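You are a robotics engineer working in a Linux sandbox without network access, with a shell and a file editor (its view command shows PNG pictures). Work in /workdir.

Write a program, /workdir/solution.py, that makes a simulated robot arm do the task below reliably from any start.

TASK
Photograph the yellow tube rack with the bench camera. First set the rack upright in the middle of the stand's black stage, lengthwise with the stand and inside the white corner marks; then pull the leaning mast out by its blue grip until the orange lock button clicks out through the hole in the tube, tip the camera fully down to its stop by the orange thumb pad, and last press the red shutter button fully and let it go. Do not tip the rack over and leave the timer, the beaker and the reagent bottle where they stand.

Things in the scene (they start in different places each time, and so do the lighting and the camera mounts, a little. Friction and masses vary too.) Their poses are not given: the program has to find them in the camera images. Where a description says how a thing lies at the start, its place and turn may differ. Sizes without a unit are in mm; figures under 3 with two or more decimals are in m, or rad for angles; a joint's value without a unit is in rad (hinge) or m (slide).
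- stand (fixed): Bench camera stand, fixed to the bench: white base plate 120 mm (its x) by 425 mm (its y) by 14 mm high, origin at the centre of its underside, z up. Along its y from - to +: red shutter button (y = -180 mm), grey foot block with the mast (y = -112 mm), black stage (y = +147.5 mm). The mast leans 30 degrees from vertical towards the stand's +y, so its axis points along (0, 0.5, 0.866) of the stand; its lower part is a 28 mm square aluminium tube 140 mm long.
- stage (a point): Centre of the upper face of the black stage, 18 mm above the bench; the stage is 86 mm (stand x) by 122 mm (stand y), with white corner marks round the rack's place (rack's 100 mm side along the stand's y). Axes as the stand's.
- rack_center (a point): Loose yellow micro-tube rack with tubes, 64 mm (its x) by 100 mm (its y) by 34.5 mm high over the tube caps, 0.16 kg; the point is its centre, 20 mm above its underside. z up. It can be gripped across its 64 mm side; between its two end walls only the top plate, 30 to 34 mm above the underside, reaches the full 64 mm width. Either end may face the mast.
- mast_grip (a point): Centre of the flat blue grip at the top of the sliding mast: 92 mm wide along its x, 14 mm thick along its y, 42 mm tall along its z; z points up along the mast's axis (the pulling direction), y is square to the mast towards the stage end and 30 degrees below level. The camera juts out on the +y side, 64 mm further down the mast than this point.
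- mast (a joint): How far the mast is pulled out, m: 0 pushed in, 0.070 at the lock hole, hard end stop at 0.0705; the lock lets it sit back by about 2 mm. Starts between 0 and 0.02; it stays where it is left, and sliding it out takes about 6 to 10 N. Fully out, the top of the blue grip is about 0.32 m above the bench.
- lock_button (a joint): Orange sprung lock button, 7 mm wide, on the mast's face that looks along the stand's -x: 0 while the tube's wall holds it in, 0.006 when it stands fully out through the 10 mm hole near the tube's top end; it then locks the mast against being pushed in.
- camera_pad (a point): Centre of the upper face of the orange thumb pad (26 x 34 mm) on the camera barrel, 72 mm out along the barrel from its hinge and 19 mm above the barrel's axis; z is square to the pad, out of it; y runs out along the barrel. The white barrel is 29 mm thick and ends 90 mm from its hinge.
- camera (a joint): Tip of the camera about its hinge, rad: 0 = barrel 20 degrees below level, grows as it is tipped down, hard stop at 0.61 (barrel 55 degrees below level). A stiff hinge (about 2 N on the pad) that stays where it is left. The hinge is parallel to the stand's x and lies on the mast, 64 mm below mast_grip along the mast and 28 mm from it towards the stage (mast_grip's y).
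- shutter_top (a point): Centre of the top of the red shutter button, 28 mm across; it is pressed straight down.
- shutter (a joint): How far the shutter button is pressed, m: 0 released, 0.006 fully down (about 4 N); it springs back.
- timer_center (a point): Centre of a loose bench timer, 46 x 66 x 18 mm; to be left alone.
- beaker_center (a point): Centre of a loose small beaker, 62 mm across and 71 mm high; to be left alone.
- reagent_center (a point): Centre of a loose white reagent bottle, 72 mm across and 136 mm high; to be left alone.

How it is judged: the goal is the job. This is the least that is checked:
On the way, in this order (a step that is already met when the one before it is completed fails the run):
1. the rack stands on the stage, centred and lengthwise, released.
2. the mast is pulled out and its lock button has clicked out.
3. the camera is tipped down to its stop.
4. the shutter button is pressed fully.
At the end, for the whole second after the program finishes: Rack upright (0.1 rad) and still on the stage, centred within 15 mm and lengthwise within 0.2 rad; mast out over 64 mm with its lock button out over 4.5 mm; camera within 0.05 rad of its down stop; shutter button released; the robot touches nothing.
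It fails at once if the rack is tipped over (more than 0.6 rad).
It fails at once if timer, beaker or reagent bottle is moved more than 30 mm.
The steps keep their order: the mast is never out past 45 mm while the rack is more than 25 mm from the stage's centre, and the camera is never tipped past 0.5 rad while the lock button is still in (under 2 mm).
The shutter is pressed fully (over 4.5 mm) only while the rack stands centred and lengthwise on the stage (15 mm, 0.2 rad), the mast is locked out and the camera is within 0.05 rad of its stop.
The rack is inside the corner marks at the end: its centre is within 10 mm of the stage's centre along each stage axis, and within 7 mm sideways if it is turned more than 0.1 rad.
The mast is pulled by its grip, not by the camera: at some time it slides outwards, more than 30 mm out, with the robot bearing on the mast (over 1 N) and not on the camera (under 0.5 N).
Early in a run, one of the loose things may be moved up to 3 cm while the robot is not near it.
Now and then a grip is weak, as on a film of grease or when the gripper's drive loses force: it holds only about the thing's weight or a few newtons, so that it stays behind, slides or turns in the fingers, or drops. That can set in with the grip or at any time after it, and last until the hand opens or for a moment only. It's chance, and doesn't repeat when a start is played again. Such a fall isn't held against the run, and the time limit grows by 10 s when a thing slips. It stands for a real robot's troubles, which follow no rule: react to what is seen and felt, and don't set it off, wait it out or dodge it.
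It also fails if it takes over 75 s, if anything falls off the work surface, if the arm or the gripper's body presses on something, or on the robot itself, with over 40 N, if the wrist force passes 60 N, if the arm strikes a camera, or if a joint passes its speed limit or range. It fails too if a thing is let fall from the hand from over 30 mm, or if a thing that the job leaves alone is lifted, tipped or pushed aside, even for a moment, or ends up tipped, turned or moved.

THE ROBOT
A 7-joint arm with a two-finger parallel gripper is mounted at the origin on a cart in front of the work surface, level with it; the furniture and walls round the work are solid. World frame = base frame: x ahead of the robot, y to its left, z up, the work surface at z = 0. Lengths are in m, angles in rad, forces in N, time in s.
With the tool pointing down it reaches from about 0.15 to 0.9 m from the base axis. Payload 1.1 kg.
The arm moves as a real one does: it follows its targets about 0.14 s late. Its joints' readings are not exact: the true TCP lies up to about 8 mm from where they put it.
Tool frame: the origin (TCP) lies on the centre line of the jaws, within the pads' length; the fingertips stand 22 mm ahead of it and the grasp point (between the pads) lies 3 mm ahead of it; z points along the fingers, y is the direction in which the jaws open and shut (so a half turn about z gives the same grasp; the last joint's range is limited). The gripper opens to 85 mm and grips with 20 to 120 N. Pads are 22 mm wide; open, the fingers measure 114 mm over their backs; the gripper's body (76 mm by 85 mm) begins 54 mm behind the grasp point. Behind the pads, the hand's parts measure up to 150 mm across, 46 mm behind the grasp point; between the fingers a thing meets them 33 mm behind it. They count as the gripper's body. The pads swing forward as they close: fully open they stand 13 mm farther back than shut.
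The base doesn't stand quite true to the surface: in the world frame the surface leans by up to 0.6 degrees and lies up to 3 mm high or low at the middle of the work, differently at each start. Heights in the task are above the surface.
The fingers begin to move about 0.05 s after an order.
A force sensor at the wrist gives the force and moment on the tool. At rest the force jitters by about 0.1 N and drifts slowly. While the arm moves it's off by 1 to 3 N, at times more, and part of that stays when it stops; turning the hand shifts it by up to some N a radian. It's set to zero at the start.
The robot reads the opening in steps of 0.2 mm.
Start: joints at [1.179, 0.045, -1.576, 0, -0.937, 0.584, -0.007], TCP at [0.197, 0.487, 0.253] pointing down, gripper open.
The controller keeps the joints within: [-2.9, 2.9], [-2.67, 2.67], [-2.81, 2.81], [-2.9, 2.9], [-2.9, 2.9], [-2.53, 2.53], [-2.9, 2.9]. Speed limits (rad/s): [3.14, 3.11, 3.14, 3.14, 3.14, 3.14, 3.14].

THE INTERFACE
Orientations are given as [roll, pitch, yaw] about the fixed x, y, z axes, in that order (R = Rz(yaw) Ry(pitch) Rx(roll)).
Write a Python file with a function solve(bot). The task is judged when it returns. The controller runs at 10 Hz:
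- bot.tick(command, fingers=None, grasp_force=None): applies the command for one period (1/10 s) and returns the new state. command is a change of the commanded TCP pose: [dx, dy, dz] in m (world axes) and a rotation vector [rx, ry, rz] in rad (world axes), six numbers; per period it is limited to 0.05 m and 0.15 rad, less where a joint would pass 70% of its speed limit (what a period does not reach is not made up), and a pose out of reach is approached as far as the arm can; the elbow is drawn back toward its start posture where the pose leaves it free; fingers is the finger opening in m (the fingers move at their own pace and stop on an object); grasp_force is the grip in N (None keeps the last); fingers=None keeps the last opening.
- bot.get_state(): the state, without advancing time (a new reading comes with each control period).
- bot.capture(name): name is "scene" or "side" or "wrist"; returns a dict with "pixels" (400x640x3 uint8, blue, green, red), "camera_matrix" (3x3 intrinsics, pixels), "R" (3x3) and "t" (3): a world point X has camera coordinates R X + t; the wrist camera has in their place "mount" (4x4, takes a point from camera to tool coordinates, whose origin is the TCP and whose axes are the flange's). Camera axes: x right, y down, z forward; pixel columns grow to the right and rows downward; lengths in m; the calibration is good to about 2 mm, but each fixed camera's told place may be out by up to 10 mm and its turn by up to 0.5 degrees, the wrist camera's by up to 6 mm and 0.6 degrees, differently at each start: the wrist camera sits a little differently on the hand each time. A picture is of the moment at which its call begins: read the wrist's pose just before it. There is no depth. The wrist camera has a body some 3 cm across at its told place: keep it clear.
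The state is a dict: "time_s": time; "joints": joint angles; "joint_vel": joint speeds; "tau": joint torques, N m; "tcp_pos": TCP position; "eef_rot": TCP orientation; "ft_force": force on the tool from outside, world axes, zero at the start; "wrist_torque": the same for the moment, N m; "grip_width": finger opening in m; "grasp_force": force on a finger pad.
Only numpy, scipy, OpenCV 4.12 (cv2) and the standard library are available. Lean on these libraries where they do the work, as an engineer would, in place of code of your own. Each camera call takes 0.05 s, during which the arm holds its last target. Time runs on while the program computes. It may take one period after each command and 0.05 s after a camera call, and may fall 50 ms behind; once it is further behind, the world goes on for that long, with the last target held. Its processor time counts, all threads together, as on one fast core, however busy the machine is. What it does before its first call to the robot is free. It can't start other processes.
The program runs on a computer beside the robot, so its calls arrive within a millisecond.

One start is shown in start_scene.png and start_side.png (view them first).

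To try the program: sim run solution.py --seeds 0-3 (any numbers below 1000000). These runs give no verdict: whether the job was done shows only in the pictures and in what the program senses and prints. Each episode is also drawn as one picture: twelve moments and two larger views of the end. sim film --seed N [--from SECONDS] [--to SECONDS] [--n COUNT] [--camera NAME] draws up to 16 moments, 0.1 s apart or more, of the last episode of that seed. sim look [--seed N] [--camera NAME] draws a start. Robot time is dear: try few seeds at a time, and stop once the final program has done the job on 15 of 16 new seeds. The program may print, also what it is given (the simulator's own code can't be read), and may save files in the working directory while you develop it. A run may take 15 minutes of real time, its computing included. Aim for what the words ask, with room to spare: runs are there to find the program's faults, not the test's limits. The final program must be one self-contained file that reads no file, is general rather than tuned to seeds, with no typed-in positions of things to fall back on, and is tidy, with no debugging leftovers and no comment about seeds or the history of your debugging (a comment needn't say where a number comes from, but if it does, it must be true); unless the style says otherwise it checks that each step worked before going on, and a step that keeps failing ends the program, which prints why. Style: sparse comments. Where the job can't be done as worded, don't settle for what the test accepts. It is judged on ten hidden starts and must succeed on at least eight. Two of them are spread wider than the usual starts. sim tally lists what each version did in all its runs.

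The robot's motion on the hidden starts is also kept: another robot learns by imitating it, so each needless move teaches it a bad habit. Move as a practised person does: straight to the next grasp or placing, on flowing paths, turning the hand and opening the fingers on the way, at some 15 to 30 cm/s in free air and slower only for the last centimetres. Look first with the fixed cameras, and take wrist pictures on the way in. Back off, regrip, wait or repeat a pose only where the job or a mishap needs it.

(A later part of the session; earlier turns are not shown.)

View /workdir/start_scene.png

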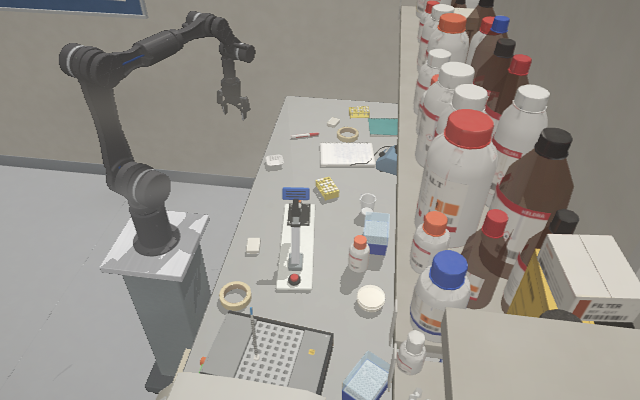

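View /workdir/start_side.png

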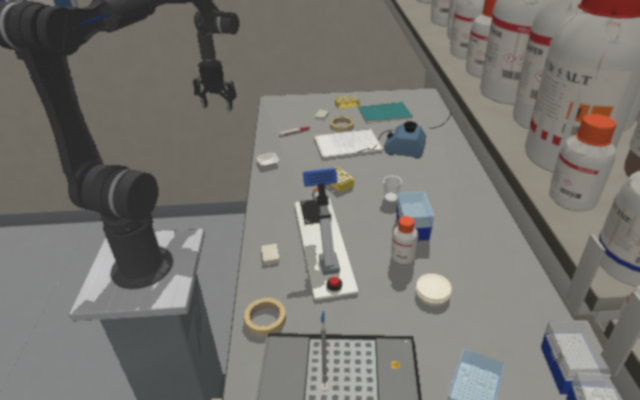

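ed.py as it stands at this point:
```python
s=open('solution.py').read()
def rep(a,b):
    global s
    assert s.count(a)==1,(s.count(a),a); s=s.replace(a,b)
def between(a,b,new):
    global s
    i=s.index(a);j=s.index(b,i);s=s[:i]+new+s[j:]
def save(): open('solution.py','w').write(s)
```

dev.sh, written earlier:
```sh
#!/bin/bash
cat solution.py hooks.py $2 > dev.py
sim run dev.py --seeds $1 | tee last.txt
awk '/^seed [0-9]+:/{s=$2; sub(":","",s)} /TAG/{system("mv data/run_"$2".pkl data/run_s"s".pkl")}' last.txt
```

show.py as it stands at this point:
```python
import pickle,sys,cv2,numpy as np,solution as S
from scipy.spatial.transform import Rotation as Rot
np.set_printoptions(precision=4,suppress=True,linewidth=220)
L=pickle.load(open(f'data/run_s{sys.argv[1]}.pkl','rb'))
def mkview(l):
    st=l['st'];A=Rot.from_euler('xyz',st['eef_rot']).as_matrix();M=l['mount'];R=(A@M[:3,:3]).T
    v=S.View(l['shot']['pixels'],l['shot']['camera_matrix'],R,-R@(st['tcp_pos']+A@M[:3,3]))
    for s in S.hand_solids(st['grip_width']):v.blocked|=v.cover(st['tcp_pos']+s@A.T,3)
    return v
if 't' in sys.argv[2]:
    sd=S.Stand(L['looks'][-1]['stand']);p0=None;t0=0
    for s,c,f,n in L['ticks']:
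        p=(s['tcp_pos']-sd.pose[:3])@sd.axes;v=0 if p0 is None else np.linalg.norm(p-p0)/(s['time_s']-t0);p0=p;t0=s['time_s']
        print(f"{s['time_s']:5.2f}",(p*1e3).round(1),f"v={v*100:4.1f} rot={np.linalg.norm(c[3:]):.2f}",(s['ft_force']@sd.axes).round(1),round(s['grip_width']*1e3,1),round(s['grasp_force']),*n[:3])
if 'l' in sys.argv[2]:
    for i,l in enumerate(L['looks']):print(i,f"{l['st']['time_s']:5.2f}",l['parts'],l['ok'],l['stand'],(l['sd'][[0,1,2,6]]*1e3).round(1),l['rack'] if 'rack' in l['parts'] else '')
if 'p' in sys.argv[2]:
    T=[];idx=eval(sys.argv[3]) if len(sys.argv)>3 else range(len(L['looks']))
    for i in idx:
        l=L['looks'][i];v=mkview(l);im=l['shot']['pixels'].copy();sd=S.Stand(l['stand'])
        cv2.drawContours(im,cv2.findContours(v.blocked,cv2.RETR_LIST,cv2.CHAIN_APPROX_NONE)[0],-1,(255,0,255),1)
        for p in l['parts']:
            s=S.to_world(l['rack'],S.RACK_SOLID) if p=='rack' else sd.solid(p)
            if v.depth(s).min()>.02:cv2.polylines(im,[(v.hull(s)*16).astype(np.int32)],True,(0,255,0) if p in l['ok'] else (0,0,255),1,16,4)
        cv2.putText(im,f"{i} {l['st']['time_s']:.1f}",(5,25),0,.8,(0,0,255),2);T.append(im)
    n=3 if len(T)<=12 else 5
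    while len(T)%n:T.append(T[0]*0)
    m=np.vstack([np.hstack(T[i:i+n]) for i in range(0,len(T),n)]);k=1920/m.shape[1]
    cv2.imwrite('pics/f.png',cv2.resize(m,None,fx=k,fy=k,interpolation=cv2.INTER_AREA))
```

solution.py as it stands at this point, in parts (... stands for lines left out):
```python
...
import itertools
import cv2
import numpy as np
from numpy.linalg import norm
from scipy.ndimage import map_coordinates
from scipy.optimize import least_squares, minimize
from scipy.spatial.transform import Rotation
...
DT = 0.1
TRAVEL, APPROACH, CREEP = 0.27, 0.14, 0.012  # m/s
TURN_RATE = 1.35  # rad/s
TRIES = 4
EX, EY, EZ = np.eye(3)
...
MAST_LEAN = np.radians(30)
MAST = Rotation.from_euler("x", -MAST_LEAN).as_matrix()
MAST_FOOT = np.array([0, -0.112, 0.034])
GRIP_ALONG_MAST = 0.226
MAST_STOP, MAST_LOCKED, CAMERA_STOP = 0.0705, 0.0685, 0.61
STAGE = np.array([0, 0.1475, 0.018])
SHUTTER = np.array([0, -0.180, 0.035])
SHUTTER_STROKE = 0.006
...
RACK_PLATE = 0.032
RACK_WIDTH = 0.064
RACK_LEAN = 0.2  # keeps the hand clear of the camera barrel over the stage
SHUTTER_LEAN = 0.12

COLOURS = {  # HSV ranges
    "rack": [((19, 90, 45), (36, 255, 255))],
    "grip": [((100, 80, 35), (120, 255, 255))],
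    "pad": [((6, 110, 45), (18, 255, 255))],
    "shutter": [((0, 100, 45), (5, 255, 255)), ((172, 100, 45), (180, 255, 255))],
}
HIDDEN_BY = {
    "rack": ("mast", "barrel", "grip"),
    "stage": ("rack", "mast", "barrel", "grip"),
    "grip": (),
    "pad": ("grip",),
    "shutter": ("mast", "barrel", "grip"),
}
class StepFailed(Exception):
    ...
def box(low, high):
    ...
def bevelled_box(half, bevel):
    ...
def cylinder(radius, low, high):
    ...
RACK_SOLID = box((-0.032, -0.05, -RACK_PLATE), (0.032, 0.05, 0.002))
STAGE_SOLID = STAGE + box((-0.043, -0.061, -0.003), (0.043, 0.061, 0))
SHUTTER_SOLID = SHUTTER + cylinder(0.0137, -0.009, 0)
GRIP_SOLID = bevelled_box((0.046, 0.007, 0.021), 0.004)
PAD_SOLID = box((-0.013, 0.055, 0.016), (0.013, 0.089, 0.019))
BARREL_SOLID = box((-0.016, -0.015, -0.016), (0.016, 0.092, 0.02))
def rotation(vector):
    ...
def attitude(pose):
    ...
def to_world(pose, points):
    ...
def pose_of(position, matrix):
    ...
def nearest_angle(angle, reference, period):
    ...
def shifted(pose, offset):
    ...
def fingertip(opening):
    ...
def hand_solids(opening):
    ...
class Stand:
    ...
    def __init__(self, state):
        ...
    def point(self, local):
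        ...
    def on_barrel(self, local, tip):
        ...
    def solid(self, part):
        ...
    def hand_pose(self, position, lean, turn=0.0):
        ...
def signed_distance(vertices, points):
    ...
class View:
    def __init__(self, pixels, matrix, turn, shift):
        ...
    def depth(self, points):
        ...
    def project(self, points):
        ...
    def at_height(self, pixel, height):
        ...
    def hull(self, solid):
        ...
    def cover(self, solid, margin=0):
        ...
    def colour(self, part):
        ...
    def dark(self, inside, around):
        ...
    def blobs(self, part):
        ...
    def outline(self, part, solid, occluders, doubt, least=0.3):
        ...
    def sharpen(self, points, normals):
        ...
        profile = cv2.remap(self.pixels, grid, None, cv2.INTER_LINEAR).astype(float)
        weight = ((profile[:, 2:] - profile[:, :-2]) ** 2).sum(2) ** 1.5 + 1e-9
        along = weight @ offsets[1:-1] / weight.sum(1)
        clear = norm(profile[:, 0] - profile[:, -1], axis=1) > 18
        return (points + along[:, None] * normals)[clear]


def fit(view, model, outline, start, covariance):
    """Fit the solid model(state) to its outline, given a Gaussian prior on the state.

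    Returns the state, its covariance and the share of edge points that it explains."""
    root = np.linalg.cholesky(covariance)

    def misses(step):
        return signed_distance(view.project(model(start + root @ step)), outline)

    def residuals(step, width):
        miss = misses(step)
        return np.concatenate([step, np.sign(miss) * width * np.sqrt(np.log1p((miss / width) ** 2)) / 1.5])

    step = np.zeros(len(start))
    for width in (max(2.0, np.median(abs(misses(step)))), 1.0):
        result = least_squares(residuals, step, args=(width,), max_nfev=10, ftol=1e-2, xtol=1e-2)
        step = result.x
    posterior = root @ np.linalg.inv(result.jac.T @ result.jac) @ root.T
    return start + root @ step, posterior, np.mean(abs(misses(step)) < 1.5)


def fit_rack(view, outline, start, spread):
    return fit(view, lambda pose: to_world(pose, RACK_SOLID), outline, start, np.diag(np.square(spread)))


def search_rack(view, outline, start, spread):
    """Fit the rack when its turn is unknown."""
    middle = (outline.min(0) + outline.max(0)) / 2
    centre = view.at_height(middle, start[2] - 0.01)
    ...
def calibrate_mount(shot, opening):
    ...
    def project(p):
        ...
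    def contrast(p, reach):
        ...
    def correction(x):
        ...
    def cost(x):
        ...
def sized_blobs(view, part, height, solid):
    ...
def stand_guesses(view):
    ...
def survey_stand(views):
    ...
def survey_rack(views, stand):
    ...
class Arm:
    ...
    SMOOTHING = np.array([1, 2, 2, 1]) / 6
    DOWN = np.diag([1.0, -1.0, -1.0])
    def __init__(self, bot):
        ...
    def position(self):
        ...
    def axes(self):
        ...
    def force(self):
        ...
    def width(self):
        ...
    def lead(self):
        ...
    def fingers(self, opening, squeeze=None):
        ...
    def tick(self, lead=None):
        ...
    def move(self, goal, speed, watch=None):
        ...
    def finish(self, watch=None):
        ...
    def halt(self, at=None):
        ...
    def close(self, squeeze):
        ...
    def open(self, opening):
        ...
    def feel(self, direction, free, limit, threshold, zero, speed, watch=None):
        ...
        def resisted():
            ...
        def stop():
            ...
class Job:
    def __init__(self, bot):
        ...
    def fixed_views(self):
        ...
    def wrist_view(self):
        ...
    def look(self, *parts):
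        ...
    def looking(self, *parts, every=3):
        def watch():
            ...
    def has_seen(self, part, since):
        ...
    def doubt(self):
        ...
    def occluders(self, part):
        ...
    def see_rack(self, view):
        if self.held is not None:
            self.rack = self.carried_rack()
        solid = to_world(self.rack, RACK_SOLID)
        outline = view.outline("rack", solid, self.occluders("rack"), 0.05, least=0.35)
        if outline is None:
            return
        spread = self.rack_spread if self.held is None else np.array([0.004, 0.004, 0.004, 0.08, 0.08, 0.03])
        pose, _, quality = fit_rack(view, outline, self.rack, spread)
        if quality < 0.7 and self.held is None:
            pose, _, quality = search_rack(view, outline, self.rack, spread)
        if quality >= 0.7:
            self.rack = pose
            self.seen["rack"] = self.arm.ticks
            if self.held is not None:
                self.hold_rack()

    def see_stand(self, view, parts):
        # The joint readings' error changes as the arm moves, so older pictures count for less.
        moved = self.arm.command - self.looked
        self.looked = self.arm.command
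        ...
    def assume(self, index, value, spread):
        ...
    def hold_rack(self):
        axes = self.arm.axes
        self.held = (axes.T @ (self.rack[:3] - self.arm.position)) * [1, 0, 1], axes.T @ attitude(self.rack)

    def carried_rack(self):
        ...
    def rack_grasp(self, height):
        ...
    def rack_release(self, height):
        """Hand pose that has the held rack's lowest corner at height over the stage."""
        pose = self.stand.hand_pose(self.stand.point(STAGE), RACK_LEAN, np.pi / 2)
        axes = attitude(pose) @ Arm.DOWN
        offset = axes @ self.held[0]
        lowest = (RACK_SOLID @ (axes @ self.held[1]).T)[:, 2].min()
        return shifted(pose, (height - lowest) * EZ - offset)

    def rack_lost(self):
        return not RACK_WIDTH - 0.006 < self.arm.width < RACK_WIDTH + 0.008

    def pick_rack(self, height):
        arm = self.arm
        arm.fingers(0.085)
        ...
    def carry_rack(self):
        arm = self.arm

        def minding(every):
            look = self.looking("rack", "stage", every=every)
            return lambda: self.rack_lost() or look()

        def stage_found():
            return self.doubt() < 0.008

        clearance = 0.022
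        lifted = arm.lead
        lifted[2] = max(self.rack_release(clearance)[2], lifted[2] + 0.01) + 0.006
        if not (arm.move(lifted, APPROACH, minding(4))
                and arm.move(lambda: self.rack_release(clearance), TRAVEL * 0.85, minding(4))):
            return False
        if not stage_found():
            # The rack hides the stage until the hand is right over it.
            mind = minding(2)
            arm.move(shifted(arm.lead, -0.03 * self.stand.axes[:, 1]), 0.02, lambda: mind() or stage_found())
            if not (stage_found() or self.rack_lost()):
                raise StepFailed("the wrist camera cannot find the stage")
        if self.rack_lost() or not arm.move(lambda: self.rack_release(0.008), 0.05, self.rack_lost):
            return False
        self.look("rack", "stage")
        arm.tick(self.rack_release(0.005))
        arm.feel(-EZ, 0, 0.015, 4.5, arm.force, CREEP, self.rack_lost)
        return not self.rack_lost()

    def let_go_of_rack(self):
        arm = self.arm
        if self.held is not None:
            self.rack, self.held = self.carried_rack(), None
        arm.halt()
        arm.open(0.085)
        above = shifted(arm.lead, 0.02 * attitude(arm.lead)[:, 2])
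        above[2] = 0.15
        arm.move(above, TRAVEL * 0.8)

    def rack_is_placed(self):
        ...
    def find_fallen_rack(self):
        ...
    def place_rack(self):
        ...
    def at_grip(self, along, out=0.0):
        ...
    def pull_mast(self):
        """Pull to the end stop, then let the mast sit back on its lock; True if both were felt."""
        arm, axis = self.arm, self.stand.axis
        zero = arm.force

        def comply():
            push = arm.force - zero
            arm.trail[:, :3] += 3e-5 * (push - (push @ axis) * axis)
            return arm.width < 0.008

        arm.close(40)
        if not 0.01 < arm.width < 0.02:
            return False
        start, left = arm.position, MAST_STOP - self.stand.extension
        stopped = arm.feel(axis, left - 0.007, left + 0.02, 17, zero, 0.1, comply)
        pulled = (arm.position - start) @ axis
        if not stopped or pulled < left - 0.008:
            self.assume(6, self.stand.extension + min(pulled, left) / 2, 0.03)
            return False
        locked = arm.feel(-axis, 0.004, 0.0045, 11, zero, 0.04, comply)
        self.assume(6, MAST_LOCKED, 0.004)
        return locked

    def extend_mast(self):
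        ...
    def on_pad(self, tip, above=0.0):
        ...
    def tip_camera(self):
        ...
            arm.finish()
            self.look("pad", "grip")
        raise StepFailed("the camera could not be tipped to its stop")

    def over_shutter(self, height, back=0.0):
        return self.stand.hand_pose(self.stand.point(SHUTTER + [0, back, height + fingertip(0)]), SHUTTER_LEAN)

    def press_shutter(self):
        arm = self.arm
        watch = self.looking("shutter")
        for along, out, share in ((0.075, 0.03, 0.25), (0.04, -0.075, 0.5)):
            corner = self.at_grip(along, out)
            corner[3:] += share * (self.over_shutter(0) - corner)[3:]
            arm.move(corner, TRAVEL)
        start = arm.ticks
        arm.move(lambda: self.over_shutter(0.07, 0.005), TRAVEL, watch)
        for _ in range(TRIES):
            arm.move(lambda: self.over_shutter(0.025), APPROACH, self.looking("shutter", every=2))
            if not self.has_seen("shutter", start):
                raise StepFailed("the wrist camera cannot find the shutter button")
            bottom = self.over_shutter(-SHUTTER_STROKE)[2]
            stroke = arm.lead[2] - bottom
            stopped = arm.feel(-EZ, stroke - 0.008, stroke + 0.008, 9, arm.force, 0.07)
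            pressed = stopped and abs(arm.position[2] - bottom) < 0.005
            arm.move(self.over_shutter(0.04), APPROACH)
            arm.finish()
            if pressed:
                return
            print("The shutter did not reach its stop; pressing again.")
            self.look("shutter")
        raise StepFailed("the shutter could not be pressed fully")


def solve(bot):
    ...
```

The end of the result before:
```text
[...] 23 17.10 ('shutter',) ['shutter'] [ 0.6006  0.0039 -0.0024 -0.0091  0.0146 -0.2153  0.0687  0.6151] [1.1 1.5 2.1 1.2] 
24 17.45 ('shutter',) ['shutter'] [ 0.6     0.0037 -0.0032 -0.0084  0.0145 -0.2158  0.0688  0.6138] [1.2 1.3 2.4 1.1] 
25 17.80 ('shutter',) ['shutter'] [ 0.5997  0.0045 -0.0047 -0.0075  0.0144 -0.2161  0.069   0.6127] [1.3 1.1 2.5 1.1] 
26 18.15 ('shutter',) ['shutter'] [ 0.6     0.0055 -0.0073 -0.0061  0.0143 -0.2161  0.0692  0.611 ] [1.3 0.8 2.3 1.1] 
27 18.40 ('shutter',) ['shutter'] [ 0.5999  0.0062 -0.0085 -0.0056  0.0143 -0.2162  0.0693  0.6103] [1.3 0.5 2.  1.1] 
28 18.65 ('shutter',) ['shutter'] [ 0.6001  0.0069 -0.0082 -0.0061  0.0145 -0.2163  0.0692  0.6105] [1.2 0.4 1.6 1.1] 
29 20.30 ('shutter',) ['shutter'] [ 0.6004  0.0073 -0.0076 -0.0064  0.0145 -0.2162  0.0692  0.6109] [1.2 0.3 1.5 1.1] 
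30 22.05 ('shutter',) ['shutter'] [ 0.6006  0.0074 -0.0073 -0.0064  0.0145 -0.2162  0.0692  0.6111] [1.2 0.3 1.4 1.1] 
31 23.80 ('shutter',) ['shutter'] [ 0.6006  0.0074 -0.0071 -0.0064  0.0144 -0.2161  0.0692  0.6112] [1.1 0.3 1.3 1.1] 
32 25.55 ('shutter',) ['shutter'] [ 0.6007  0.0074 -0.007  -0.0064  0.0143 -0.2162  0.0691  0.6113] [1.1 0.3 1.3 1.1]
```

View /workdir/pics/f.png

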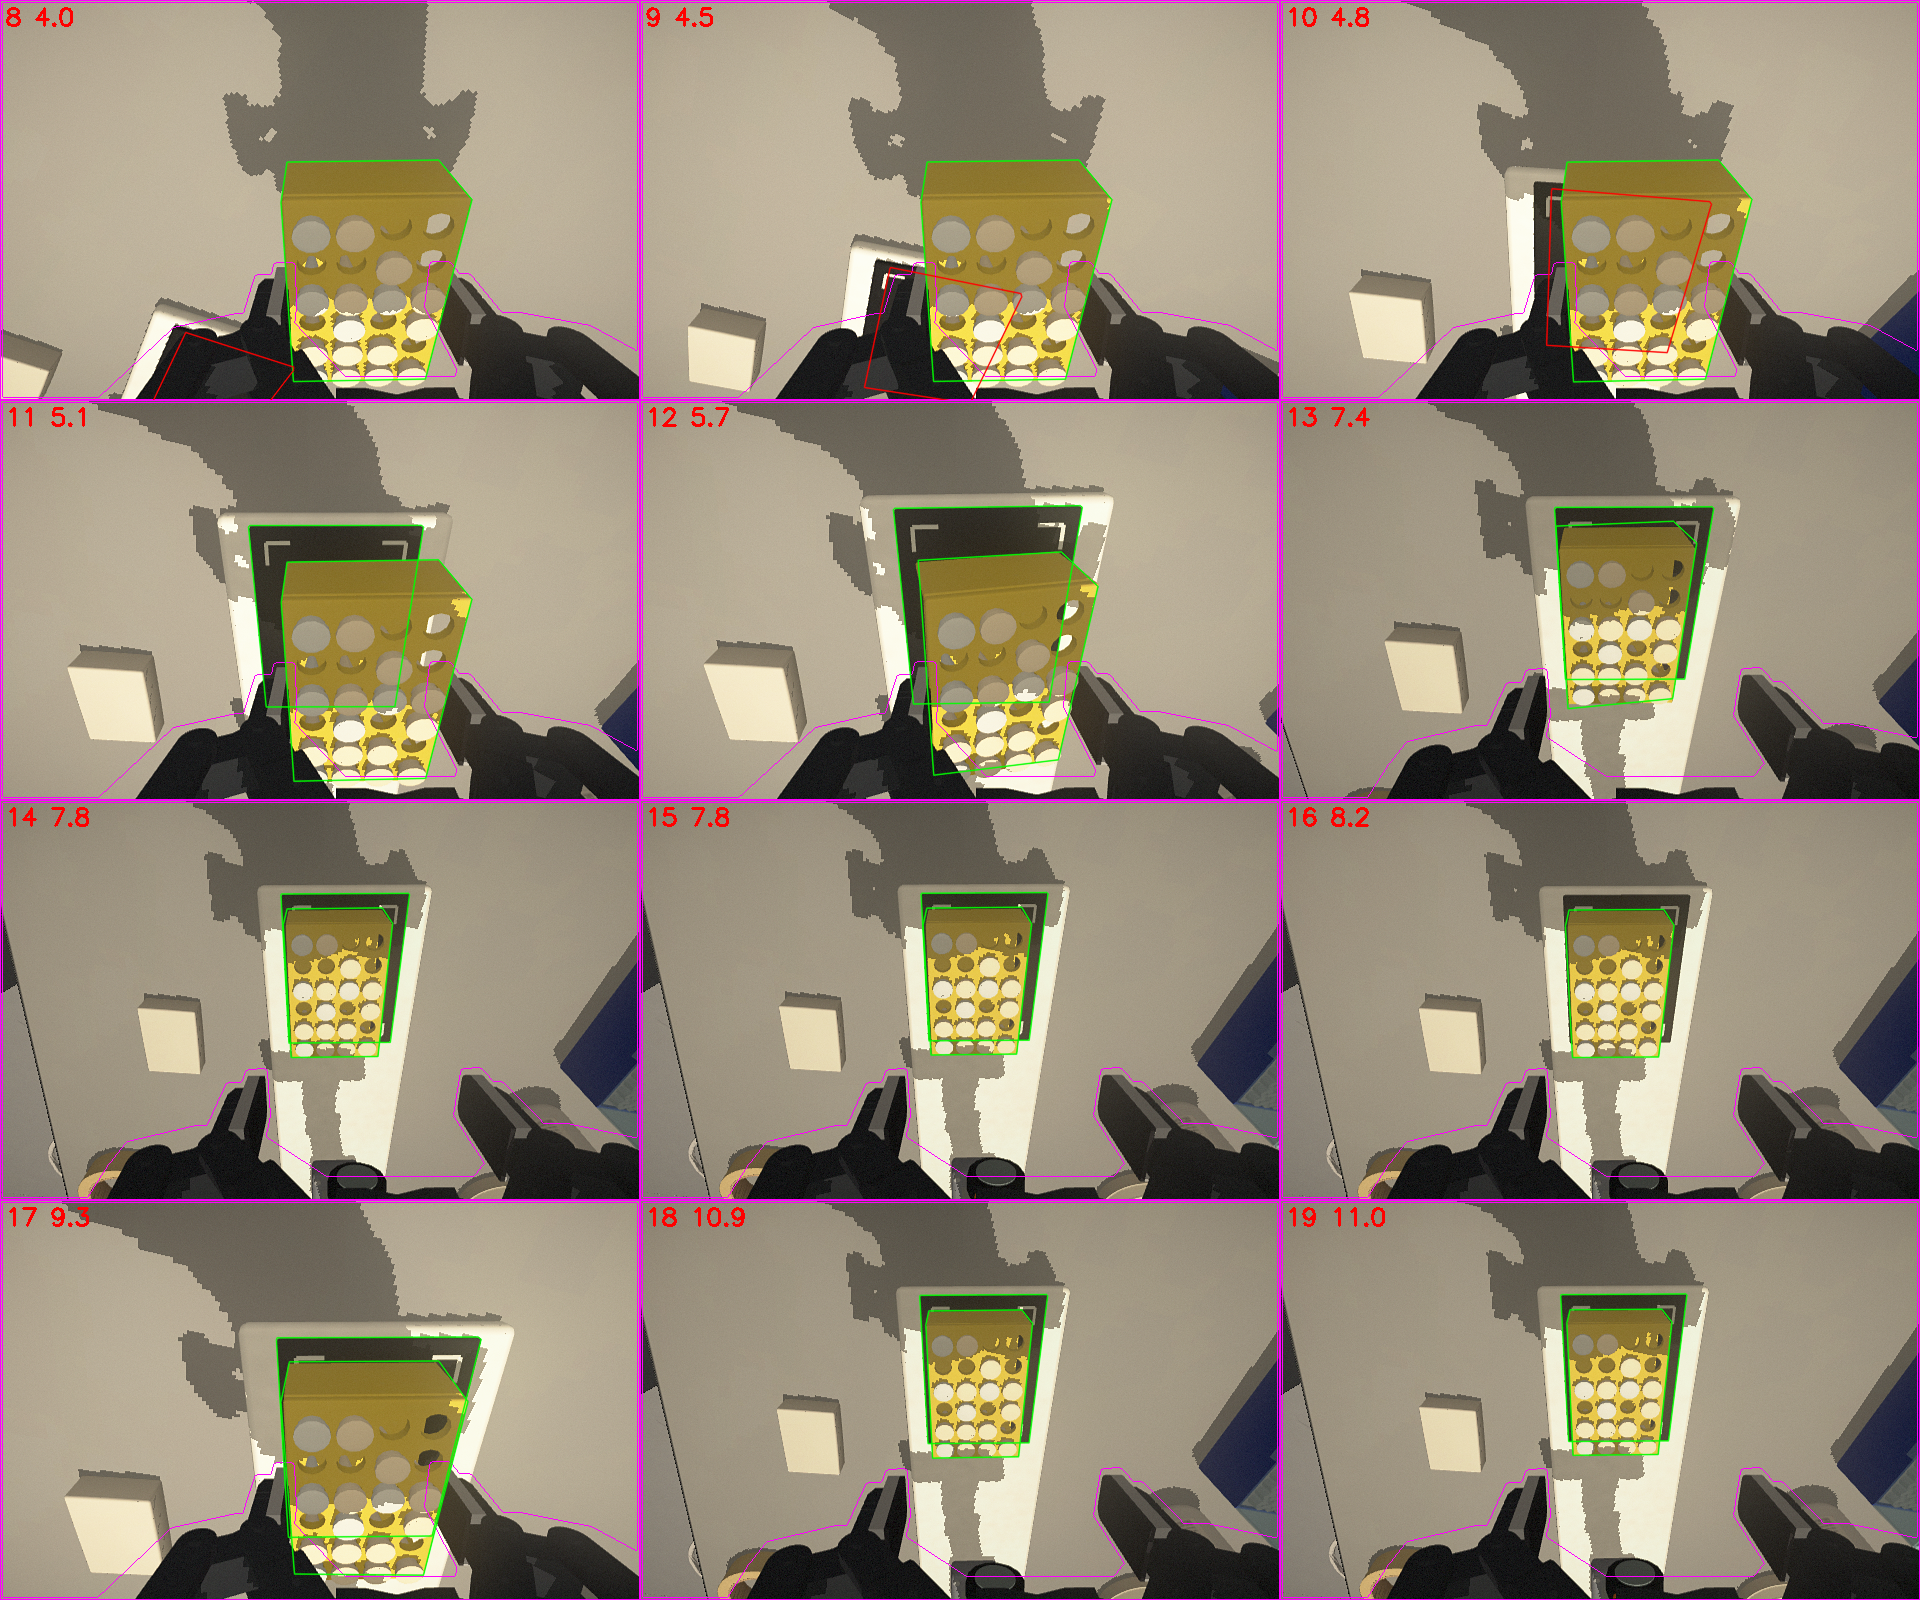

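```bash
cd /workdir; cat > ed5.py <<'E'
from ed import *
between('def fit(view','def fit_rack','''def fit(view, model, outline, start, covariance):
    """Fit the solid model(state) to its outline, given a Gaussian prior on the state.

    The outline as a whole may be a little shifted or swollen. Returns the state, its covariance
    and the share of the edge points that it explains."""
    root = np.linalg.cholesky(covariance)

    def misses(step):
        vertices = view.project(model(start + root @ step[3:]))
        return signed_distance(vertices + SHIFT * step[:2], outline) + SWELL * step[2]

    def residuals(step, width):
        miss = misses(step)
        return np.concatenate([step, np.sign(miss) * width * np.sqrt(np.log1p((miss / width) ** 2)) / 1.5])

    step = np.zeros(3 + len(start))
    for width in (max(2.0, np.median(abs(misses(step)))), 1.0):
        result = least_squares(residuals, step, args=(width,), max_nfev=10, ftol=1e-2, xtol=1e-2)
        step = result.x
    posterior = root @ np.linalg.inv(result.jac.T @ result.jac)[3:, 3:] @ root.T
    return start + root @ step[3:], posterior, np.mean(abs(misses(step)) < 1.5)


''')
rep('TRIES = 4\n','TRIES = 4\nSHIFT, SWELL = 0.8, 0.4  # pixels\n')
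rep('''        spread = self.rack_spread if self.held is None else np.array([0.004, 0.004, 0.004, 0.08, 0.08, 0.03])
        pose, _, quality = fit_rack(view, outline, self.rack, spread)
        if quality < 0.7 and self.held is None:
            pose, _, quality = search_rack(view, outline, self.rack, spread)
''','''        if self.held is not None:
            pose, _, quality = fit_rack(view, outline, self.rack, [0.004, 0.004, 0.004, 0.08, 0.08, 0.03])
        else:
            upright = self.rack * [1, 1, 1, 0, 0, 1]
            pose, _, quality = fit_rack(view, outline, upright, self.rack_spread)
            if quality < 0.7:
                pose, _, quality = search_rack(view, outline, upright, self.rack_spread)
''')
rep('(axes.T @ (self.rack[:3] - self.arm.position)) * [1, 0, 1], axes.T','axes.T @ (self.rack[:3] - self.arm.position), axes.T')
between('        """Hand pose that has the held','    def rack_lost','''        """Hand pose that centres the held rack's base with its lowest corner at height over the stage."""
        pose = self.stand.hand_pose(self.stand.point(STAGE), RACK_LEAN, np.pi / 2)
        axes = attitude(pose) @ Arm.DOWN
        base = (self.held[0] + RACK_SOLID[RACK_SOLID[:, 2] < 0] @ self.held[1].T) @ axes.T
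        return shifted(pose, np.r_[-base[:, :2].mean(0), height - base[:, 2].min()])

''')
between('        if self.rack_lost() or not arm.move(lambda: self.rack_release(0.008)','    def let_go_of_rack','''        zero = arm.force

        def landed():
            return self.rack_lost() or (arm.force - zero)[2] > 6

        if not self.rack_lost() and arm.move(lambda: self.rack_release(0.008), 0.05, landed):
            self.look("rack", "stage")
            arm.tick(self.rack_release(0.004))
            arm.feel(-EZ, 0, 0.015, 4.5, zero, CREEP, self.rack_lost)
        return not self.rack_lost()

''')
between('            bottom = self.over_shutter(-SHUTTER','            arm.move(self.over_shutter(0.04)','            pressed = self.push_button()\n')
rep('''    def press_shutter(self):''','''    def push_button(self):
        """True if the button's spring was felt and then its stop."""
        arm, felt = self.arm, []
        stroke = arm.lead[2] - self.over_shutter(-SHUTTER_STROKE)[2]
        stopped = arm.feel(-EZ, stroke - 0.009, stroke + 0.008, 9, arm.force, 0.07,
                           lambda: felt.append((arm.position[2], arm.force[2])))
        heights, forces = np.reshape(felt, (-1, 2)).T - [[arm.position[2]], [0]]
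        spring, free = forces[(heights > 0.0008) & (heights < 0.0045)], forces[heights > 0.008]
        return stopped and spring.size and free.size and np.median(spring) - np.median(free) > 1

    def press_shutter(self):''')
save()
E
python3 ed5.py; cat > rp.py <<'E'
import pickle,sys,glob,numpy as np,solution as S
from scipy.spatial.transform import Rotation as Rot
np.set_printoptions(precision=1,suppress=True,linewidth=200)
class B:
    def get_state(s):return s.l['st']
    def capture(s,n):return s.l['shot']
def replay(L,verbose=False):
    j=S.Job.__new__(S.Job);b=B();j.bot=b;b.l=L['looks'][0];j.arm=S.Arm(b);j.mount=b.l['mount'];j.seen={};j.looked=j.arm.command
    j.stand=S.Stand(b.l['before'][0]);j.covariance=b.l['before'][1].copy();j.rack_spread=np.array([0.02, 0.02, 0.004, 0.01, 0.01, 0.3]);out=[]
    T=L['ticks'];ends=[i for i in range(len(T)-1) if 'feel' in T[i][3] and ('feel' not in T[i+1][3])]
    prev=None;H=[]
    for l in L['looks']:
        b.l=l;j.arm.state=l['st'];j.arm.ticks=l['tick'];j.arm.command=S.pose_of(j.arm.position,j.arm.axes@S.Arm.DOWN);j.held=None;j.rack=l['rack'].copy()
        if prev is not None:
            for k in(6,7):
                if abs(l['before'][0][k]-prev['stand'][k])>1e-9:j.assume(k,l['before'][0][k],l['before'][1][k,k]**.5)
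        j.look(*[p for p in l['parts'] if p!='rack']);prev=l;H.append((l['tick'],j.stand,l['parts']))
        if verbose:print(l['tick'],[p for p in l['parts'] if j.seen.get(p)==l['tick']],l['ok'])
    for e in ends:
        _,j.stand,parts=[h for h in H if h[0]<=e][-1];p=T[e][0]['tcp_pos']
        if 'shutter' in parts:out.append(('btn',(p-j.over_shutter(-.006)[:3])[2]*1e3))
        elif T[e][2]==0 and T[e][0]['grip_width']<.003:out.append(('pad',(p-j.on_pad(.61)[:3])@j.stand.axis*1e3))
        elif T[e][0]['grip_width']<.02:
            out.append(('mast',((p-j.stand.grip)@j.stand.axis+j.stand.extension-.0685-.011)*1e3));out.append(('lat',((p-j.stand.grip)@j.stand.mast_axes[:,1])*1e3))
    d={}
    for k,v in out:d.setdefault(k,v)
    return d
if __name__=='__main__':
  Ls=[pickle.load(open(f,'rb')) for f in sorted(glob.glob('data/run_s*.pkl'))]
  for S.SHIFT,S.SWELL in((0,0),(0,.4),(.8,.4),(1.5,.4),(1.5,.7),(2.5,.5)):
    R=[replay(L) for L in Ls];print(S.SHIFT,S.SWELL,{k:np.array([r.get(k,np.nan) for r in R]) for k in R[0]})
E
python3 rp.py
```

```text
0 0 {'mast': array([1.2, 0.7, 1.3, 1.7, 1.5]), 'lat': array([-0.2,  0.1,  0.4, -0.3,  0.5]), 'pad': array([-0.5, -0.1, -0.2, -0.3, -0. ]), 'btn': array([2.2, 7. , 1.8, 2.4, 6.7])}
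0 0.4 {'mast': array([ 0.8, -0.6,  0.7,  1.2,  0.7]), 'lat': array([-0.6, -0.4,  0.1, -0.7, -0.2]), 'pad': array([-0.5, -0.4, -0.5, -0.5, -0.4]), 'btn': array([1.9, 4.8, 0. , 1.9, 3.8])}
0.8 0.4 {'mast': array([ 0.7, -0.8,  0.6,  0.9, -0.1]), 'lat': array([-0.7, -0.4,  0.1, -0.7, -0.1]), 'pad': array([-1.3, -0.1, -0. , -0.3,  0.1]), 'btn': array([1.5, 5.2, 0.2, 1.6, 3.9])}
1.5 0.4 {'mast': array([ 0.7, -0.9,  0.5,  0.8, -0.3]), 'lat': array([-0.8, -0.5, -0. , -0.8, -0.1]), 'pad': array([-1.7,  0.1,  0.4, -0. ,  0.8]), 'btn': array([1.3, 5.5, 0.3, 1.6, 4.1])}
1.5 0.7 {'mast': array([ 0.9, -1. ,  0.4,  1.1, -0.2]), 'lat': array([-0.8, -0.5, -0.1, -0.8, -0.2]), 'pad': array([-1.5, -0.3,  0.1, -0.4,  0.3]), 'btn': array([ 1.2,  2.8, -0.6,  1.3,  1.8])}
2.5 0.5 {'mast': array([ 1. , -0.8,  0.6,  1. , -0.3]), 'lat': array([-0.8, -0.5, -0.3, -0.8, -0.3]), 'pad': array([-1.8,  0.2,  0.6,  0.1,  1.2]), 'btn': array([1.1, 4.9, 0.2, 1.4, 3.4])}
```

```bash
cd /workdir; cat > b3.py <<'E'
import sys;sys.argv=['','1','']
exec(open('show.py').read())
T=[]
for s in (1,4,2):
  L=pickle.load(open(f'data/run_s{s}.pkl','rb'))
  for l in [l for l in L['looks'] if 'shutter' in l['parts']][1:7]:
    v=mkview(l);sd=S.Stand(l['stand']);o=v.outline('shutter',sd.solid('shutter'),[],.01)
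    m=o.mean(0).astype(int);im=cv2.copyMakeBorder(l['shot']['pixels'],40,40,40,40,0)[m[1]:m[1]+80,m[0]:m[0]+80];im=cv2.resize((255*(im/255.)**.6).astype(np.uint8),None,fx=4,fy=4,interpolation=cv2.INTER_CUBIC)
    for p in o:cv2.circle(im,tuple(((p-m+40.5)*4).astype(int)),1,(0,255,0),-1)
    T.append(im)
while len(T)%6:T.append(T[0]*0)
cv2.imwrite('pics/f.png',np.vstack([np.hstack(T[i:i+6]) for i in range(0,len(T),6)]))
E
python3 b3.py
```

View /workdir/pics/f.png

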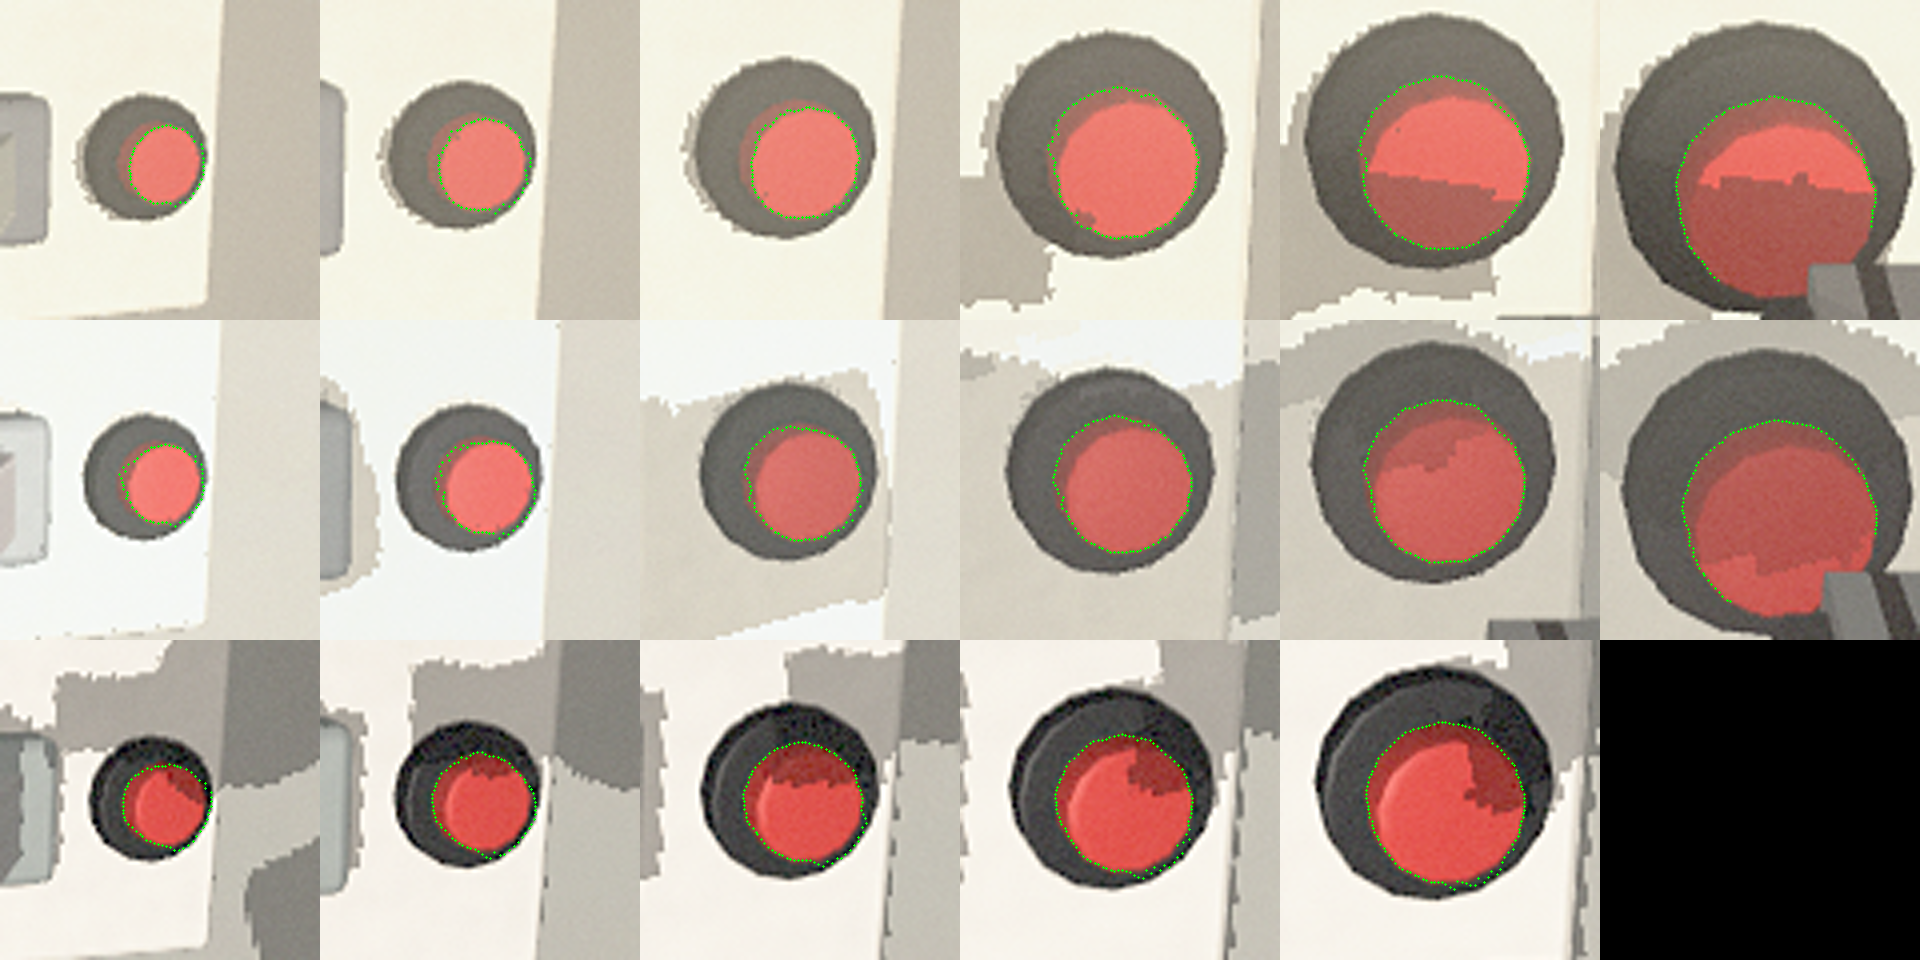

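```bash
cd /workdir; cat > ed6.py <<'E'
from ed import *
rep('SHIFT, SWELL = 0.8, 0.4','SHIFT, SWELL = 0.8, 0.7')
rep('((0, 100, 45), (5, 255, 255))','((0, 100, 45), (6, 255, 255))')
rep('((6, 110, 45), (18, 255, 255))','((7, 110, 45), (18, 255, 255))')
rep('''        watch = self.looking("shutter")
        for along''','''        for along''')
rep('''        arm.move(lambda: self.over_shutter(0.07, 0.005), TRAVEL, watch)
''','''        arm.move(self.over_shutter(0.07, 0.005), TRAVEL)
''')
rep("above[2] = 0.15","above[2] = 0.14")
save()
E
python3 ed6.py; ./dev.sh 5-8
```

```text
seed 5: ran (21.65 s)
  peaks (forces smoothed over 0.04 s; joint_speed as a share of its limit): {'wrist_N': 19.46, 'joint_speed': 0.4}
  printed:
      feel t=6.2 carry_rack True free=0.0 went=4.8 F=10.8
      placed True [ 0.4  0.5 31.8] 0.004
      feel t=11.6 pull_mast True free=52.6 went=61.2 F=19.1
      feel t=12.2 pull_mast True free=4.0 went=2.5 F=12.2
      feel t=15.5 tip_camera True free=44.5 went=53.3 F=9.9
      feel t=19.6 push_button True free=22.0 went=30.5 F=13.4
    Rack placed, mast locked, camera down, shutter pressed.
    TAG 1799225434541342778 maxcpu 0.034
seed 6: ran (22.0 s)
  peaks (forces smoothed over 0.04 s; joint_speed as a share of its limit): {'wrist_N': 22.29, 'joint_speed': 0.39}
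  printed:
      feel t=6.5 carry_rack True free=0.0 went=4.9 F=7.4
      placed True [ 0.7  0.5 32.4] 0.002
      feel t=11.8 pull_mast True free=51.2 went=59.4 F=20.5
      feel t=12.5 pull_mast True free=4.0 went=2.4 F=12.4
      feel t=15.8 tip_camera True free=45.8 went=54.8 F=9.6
      feel t=20.0 push_button True free=22.0 went=30.0 F=13.6
    Rack placed, mast locked, camera down, shutter pressed.
    TAG 1799225434794070469 maxcpu 0.033
seed 7: ran (21.3 s)
  peaks (forces smoothed over 0.04 s; joint_speed as a share of its limit): {'wrist_N': 19.8, 'joint_speed': 0.41}
  printed:
      feel t=5.8 carry_rack True free=0.0 went=4.6 F=6.0
      placed True [ 0.4  0.5 32.1] 0.003
      feel t=11.1 pull_mast True free=58.7 went=67.7 F=18.6
      feel t=11.8 pull_mast True free=4.0 went=2.4 F=11.8
      feel t=15.2 tip_camera True free=45.0 went=52.8 F=12.1
      feel t=19.3 push_button True free=22.0 went=30.5 F=13.3
    Rack placed, mast locked, camera down, shutter pressed.
    TAG 1799225436505359673 maxcpu 0.034
seed 8: ran (22.25 s)
  peaks (forces smoothed over 0.04 s; joint_speed as a share of its limit): {'wrist_N': 26.87, 'joint_speed': 0.4}
  printed:
      feel t=7.0 carry_rack True free=0.0 went=5.4 F=11.7
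      placed True [ 0.9  0.7 33. ] -0.0
      feel t=12.1 pull_mast True free=45.2 went=53.8 F=22.9
      feel t=12.8 pull_mast True free=4.0 went=2.6 F=18.7
      feel t=16.1 tip_camera True free=45.4 went=53.7 F=13.1
      feel t=20.2 push_button True free=22.0 went=30.7 F=10.9
    Rack placed, mast locked, camera down, shutter pressed.
    TAG 1799225448684862194 maxcpu 0.029
seed 5 drawn, picture: /workdir/pics/film_35_5.png
seed 6 drawn, picture: /workdir/pics/film_35_6.png
seed 7 drawn, picture: /workdir/pics/film_35_7.png
seed 8 drawn, picture: /workdir/pics/film_35_8.png
4 run
```

View /workdir/pics/film_35_6.png

```bash
cd /workdir; sim film --seed 6 --from 5.5 --to 21 --n 16 --camera side; sim tally
```

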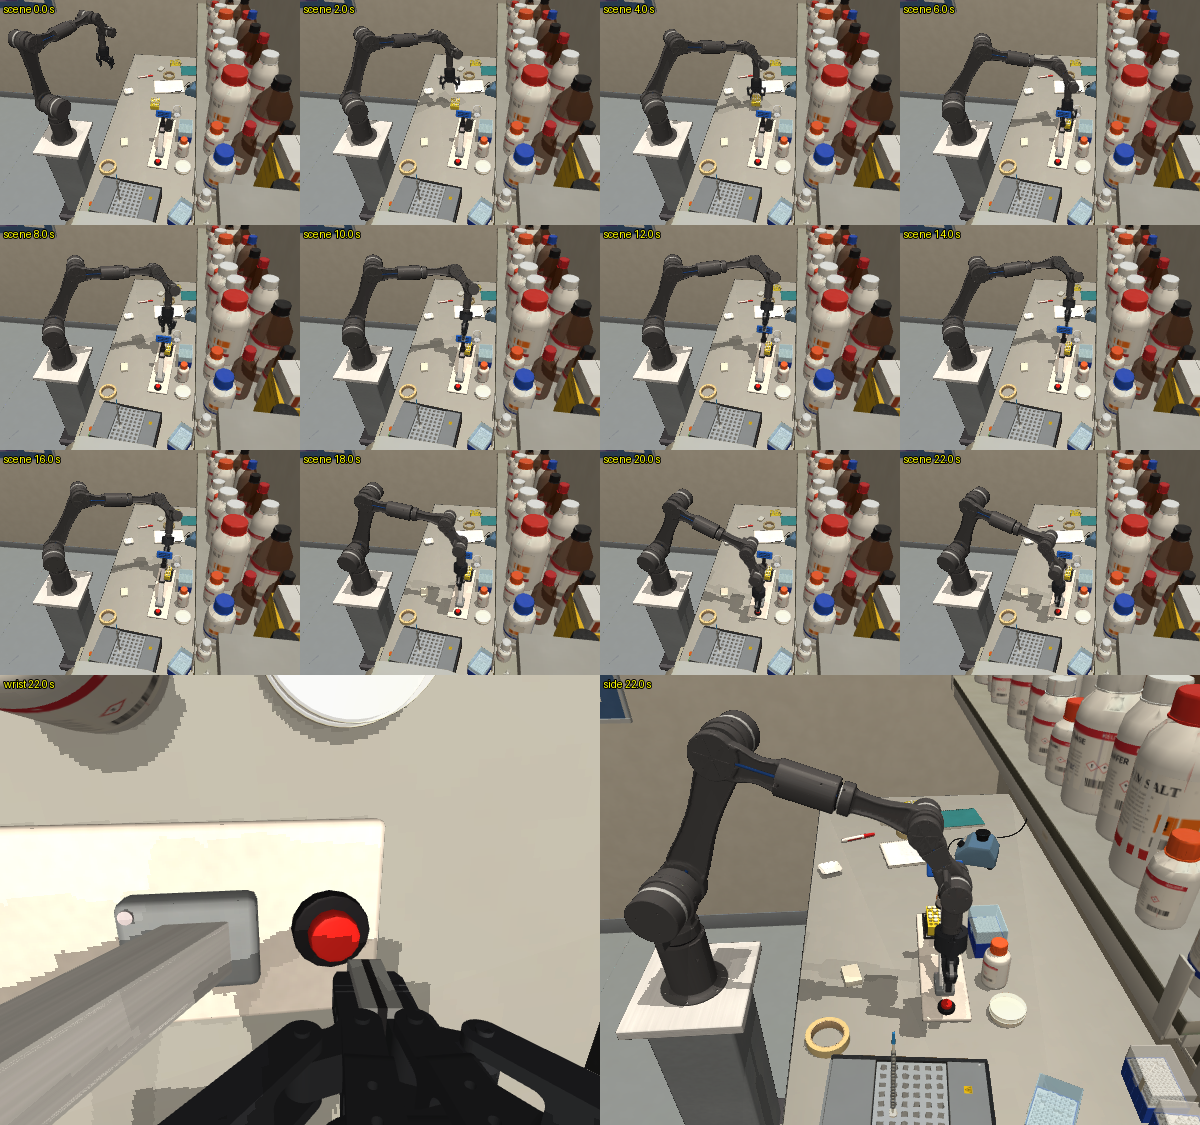

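```text
picture: /workdir/pics/part_0_6.png
version 1, probe.py: 24 runs, on seeds 0-11,14,19-20,23,25,29,35,37,46,57,65,72; peak wrist force 0 N, highest fall 0 mm, largest shift of a thing to be left alone 0 mm
version 2, probe2.py: 1 runs, on seeds 0; peak wrist force 36 N, highest fall 0 mm, largest shift of a thing to be left alone 0 mm
version 3, dev.py: 1 runs, on seeds 0; peak wrist force 23 N, highest fall 0 mm, largest shift of a thing to be left alone 0 mm
version 4, dev.py: 1 runs, on seeds 0; peak wrist force 21 N, highest fall 0 mm, largest shift of a thing to be left alone 0 mm
version 5, dev.py: 4 runs, on seeds 1-4; peak wrist force 29 N, highest fall 0 mm, largest shift of a thing to be left alone 0 mm
version 6, dev.py: 4 runs, on seeds 5-8; peak wrist force 27 N, highest fall 0 mm, largest shift of a thing to be left alone 0 mm
The program as it stands hasn't run.
```

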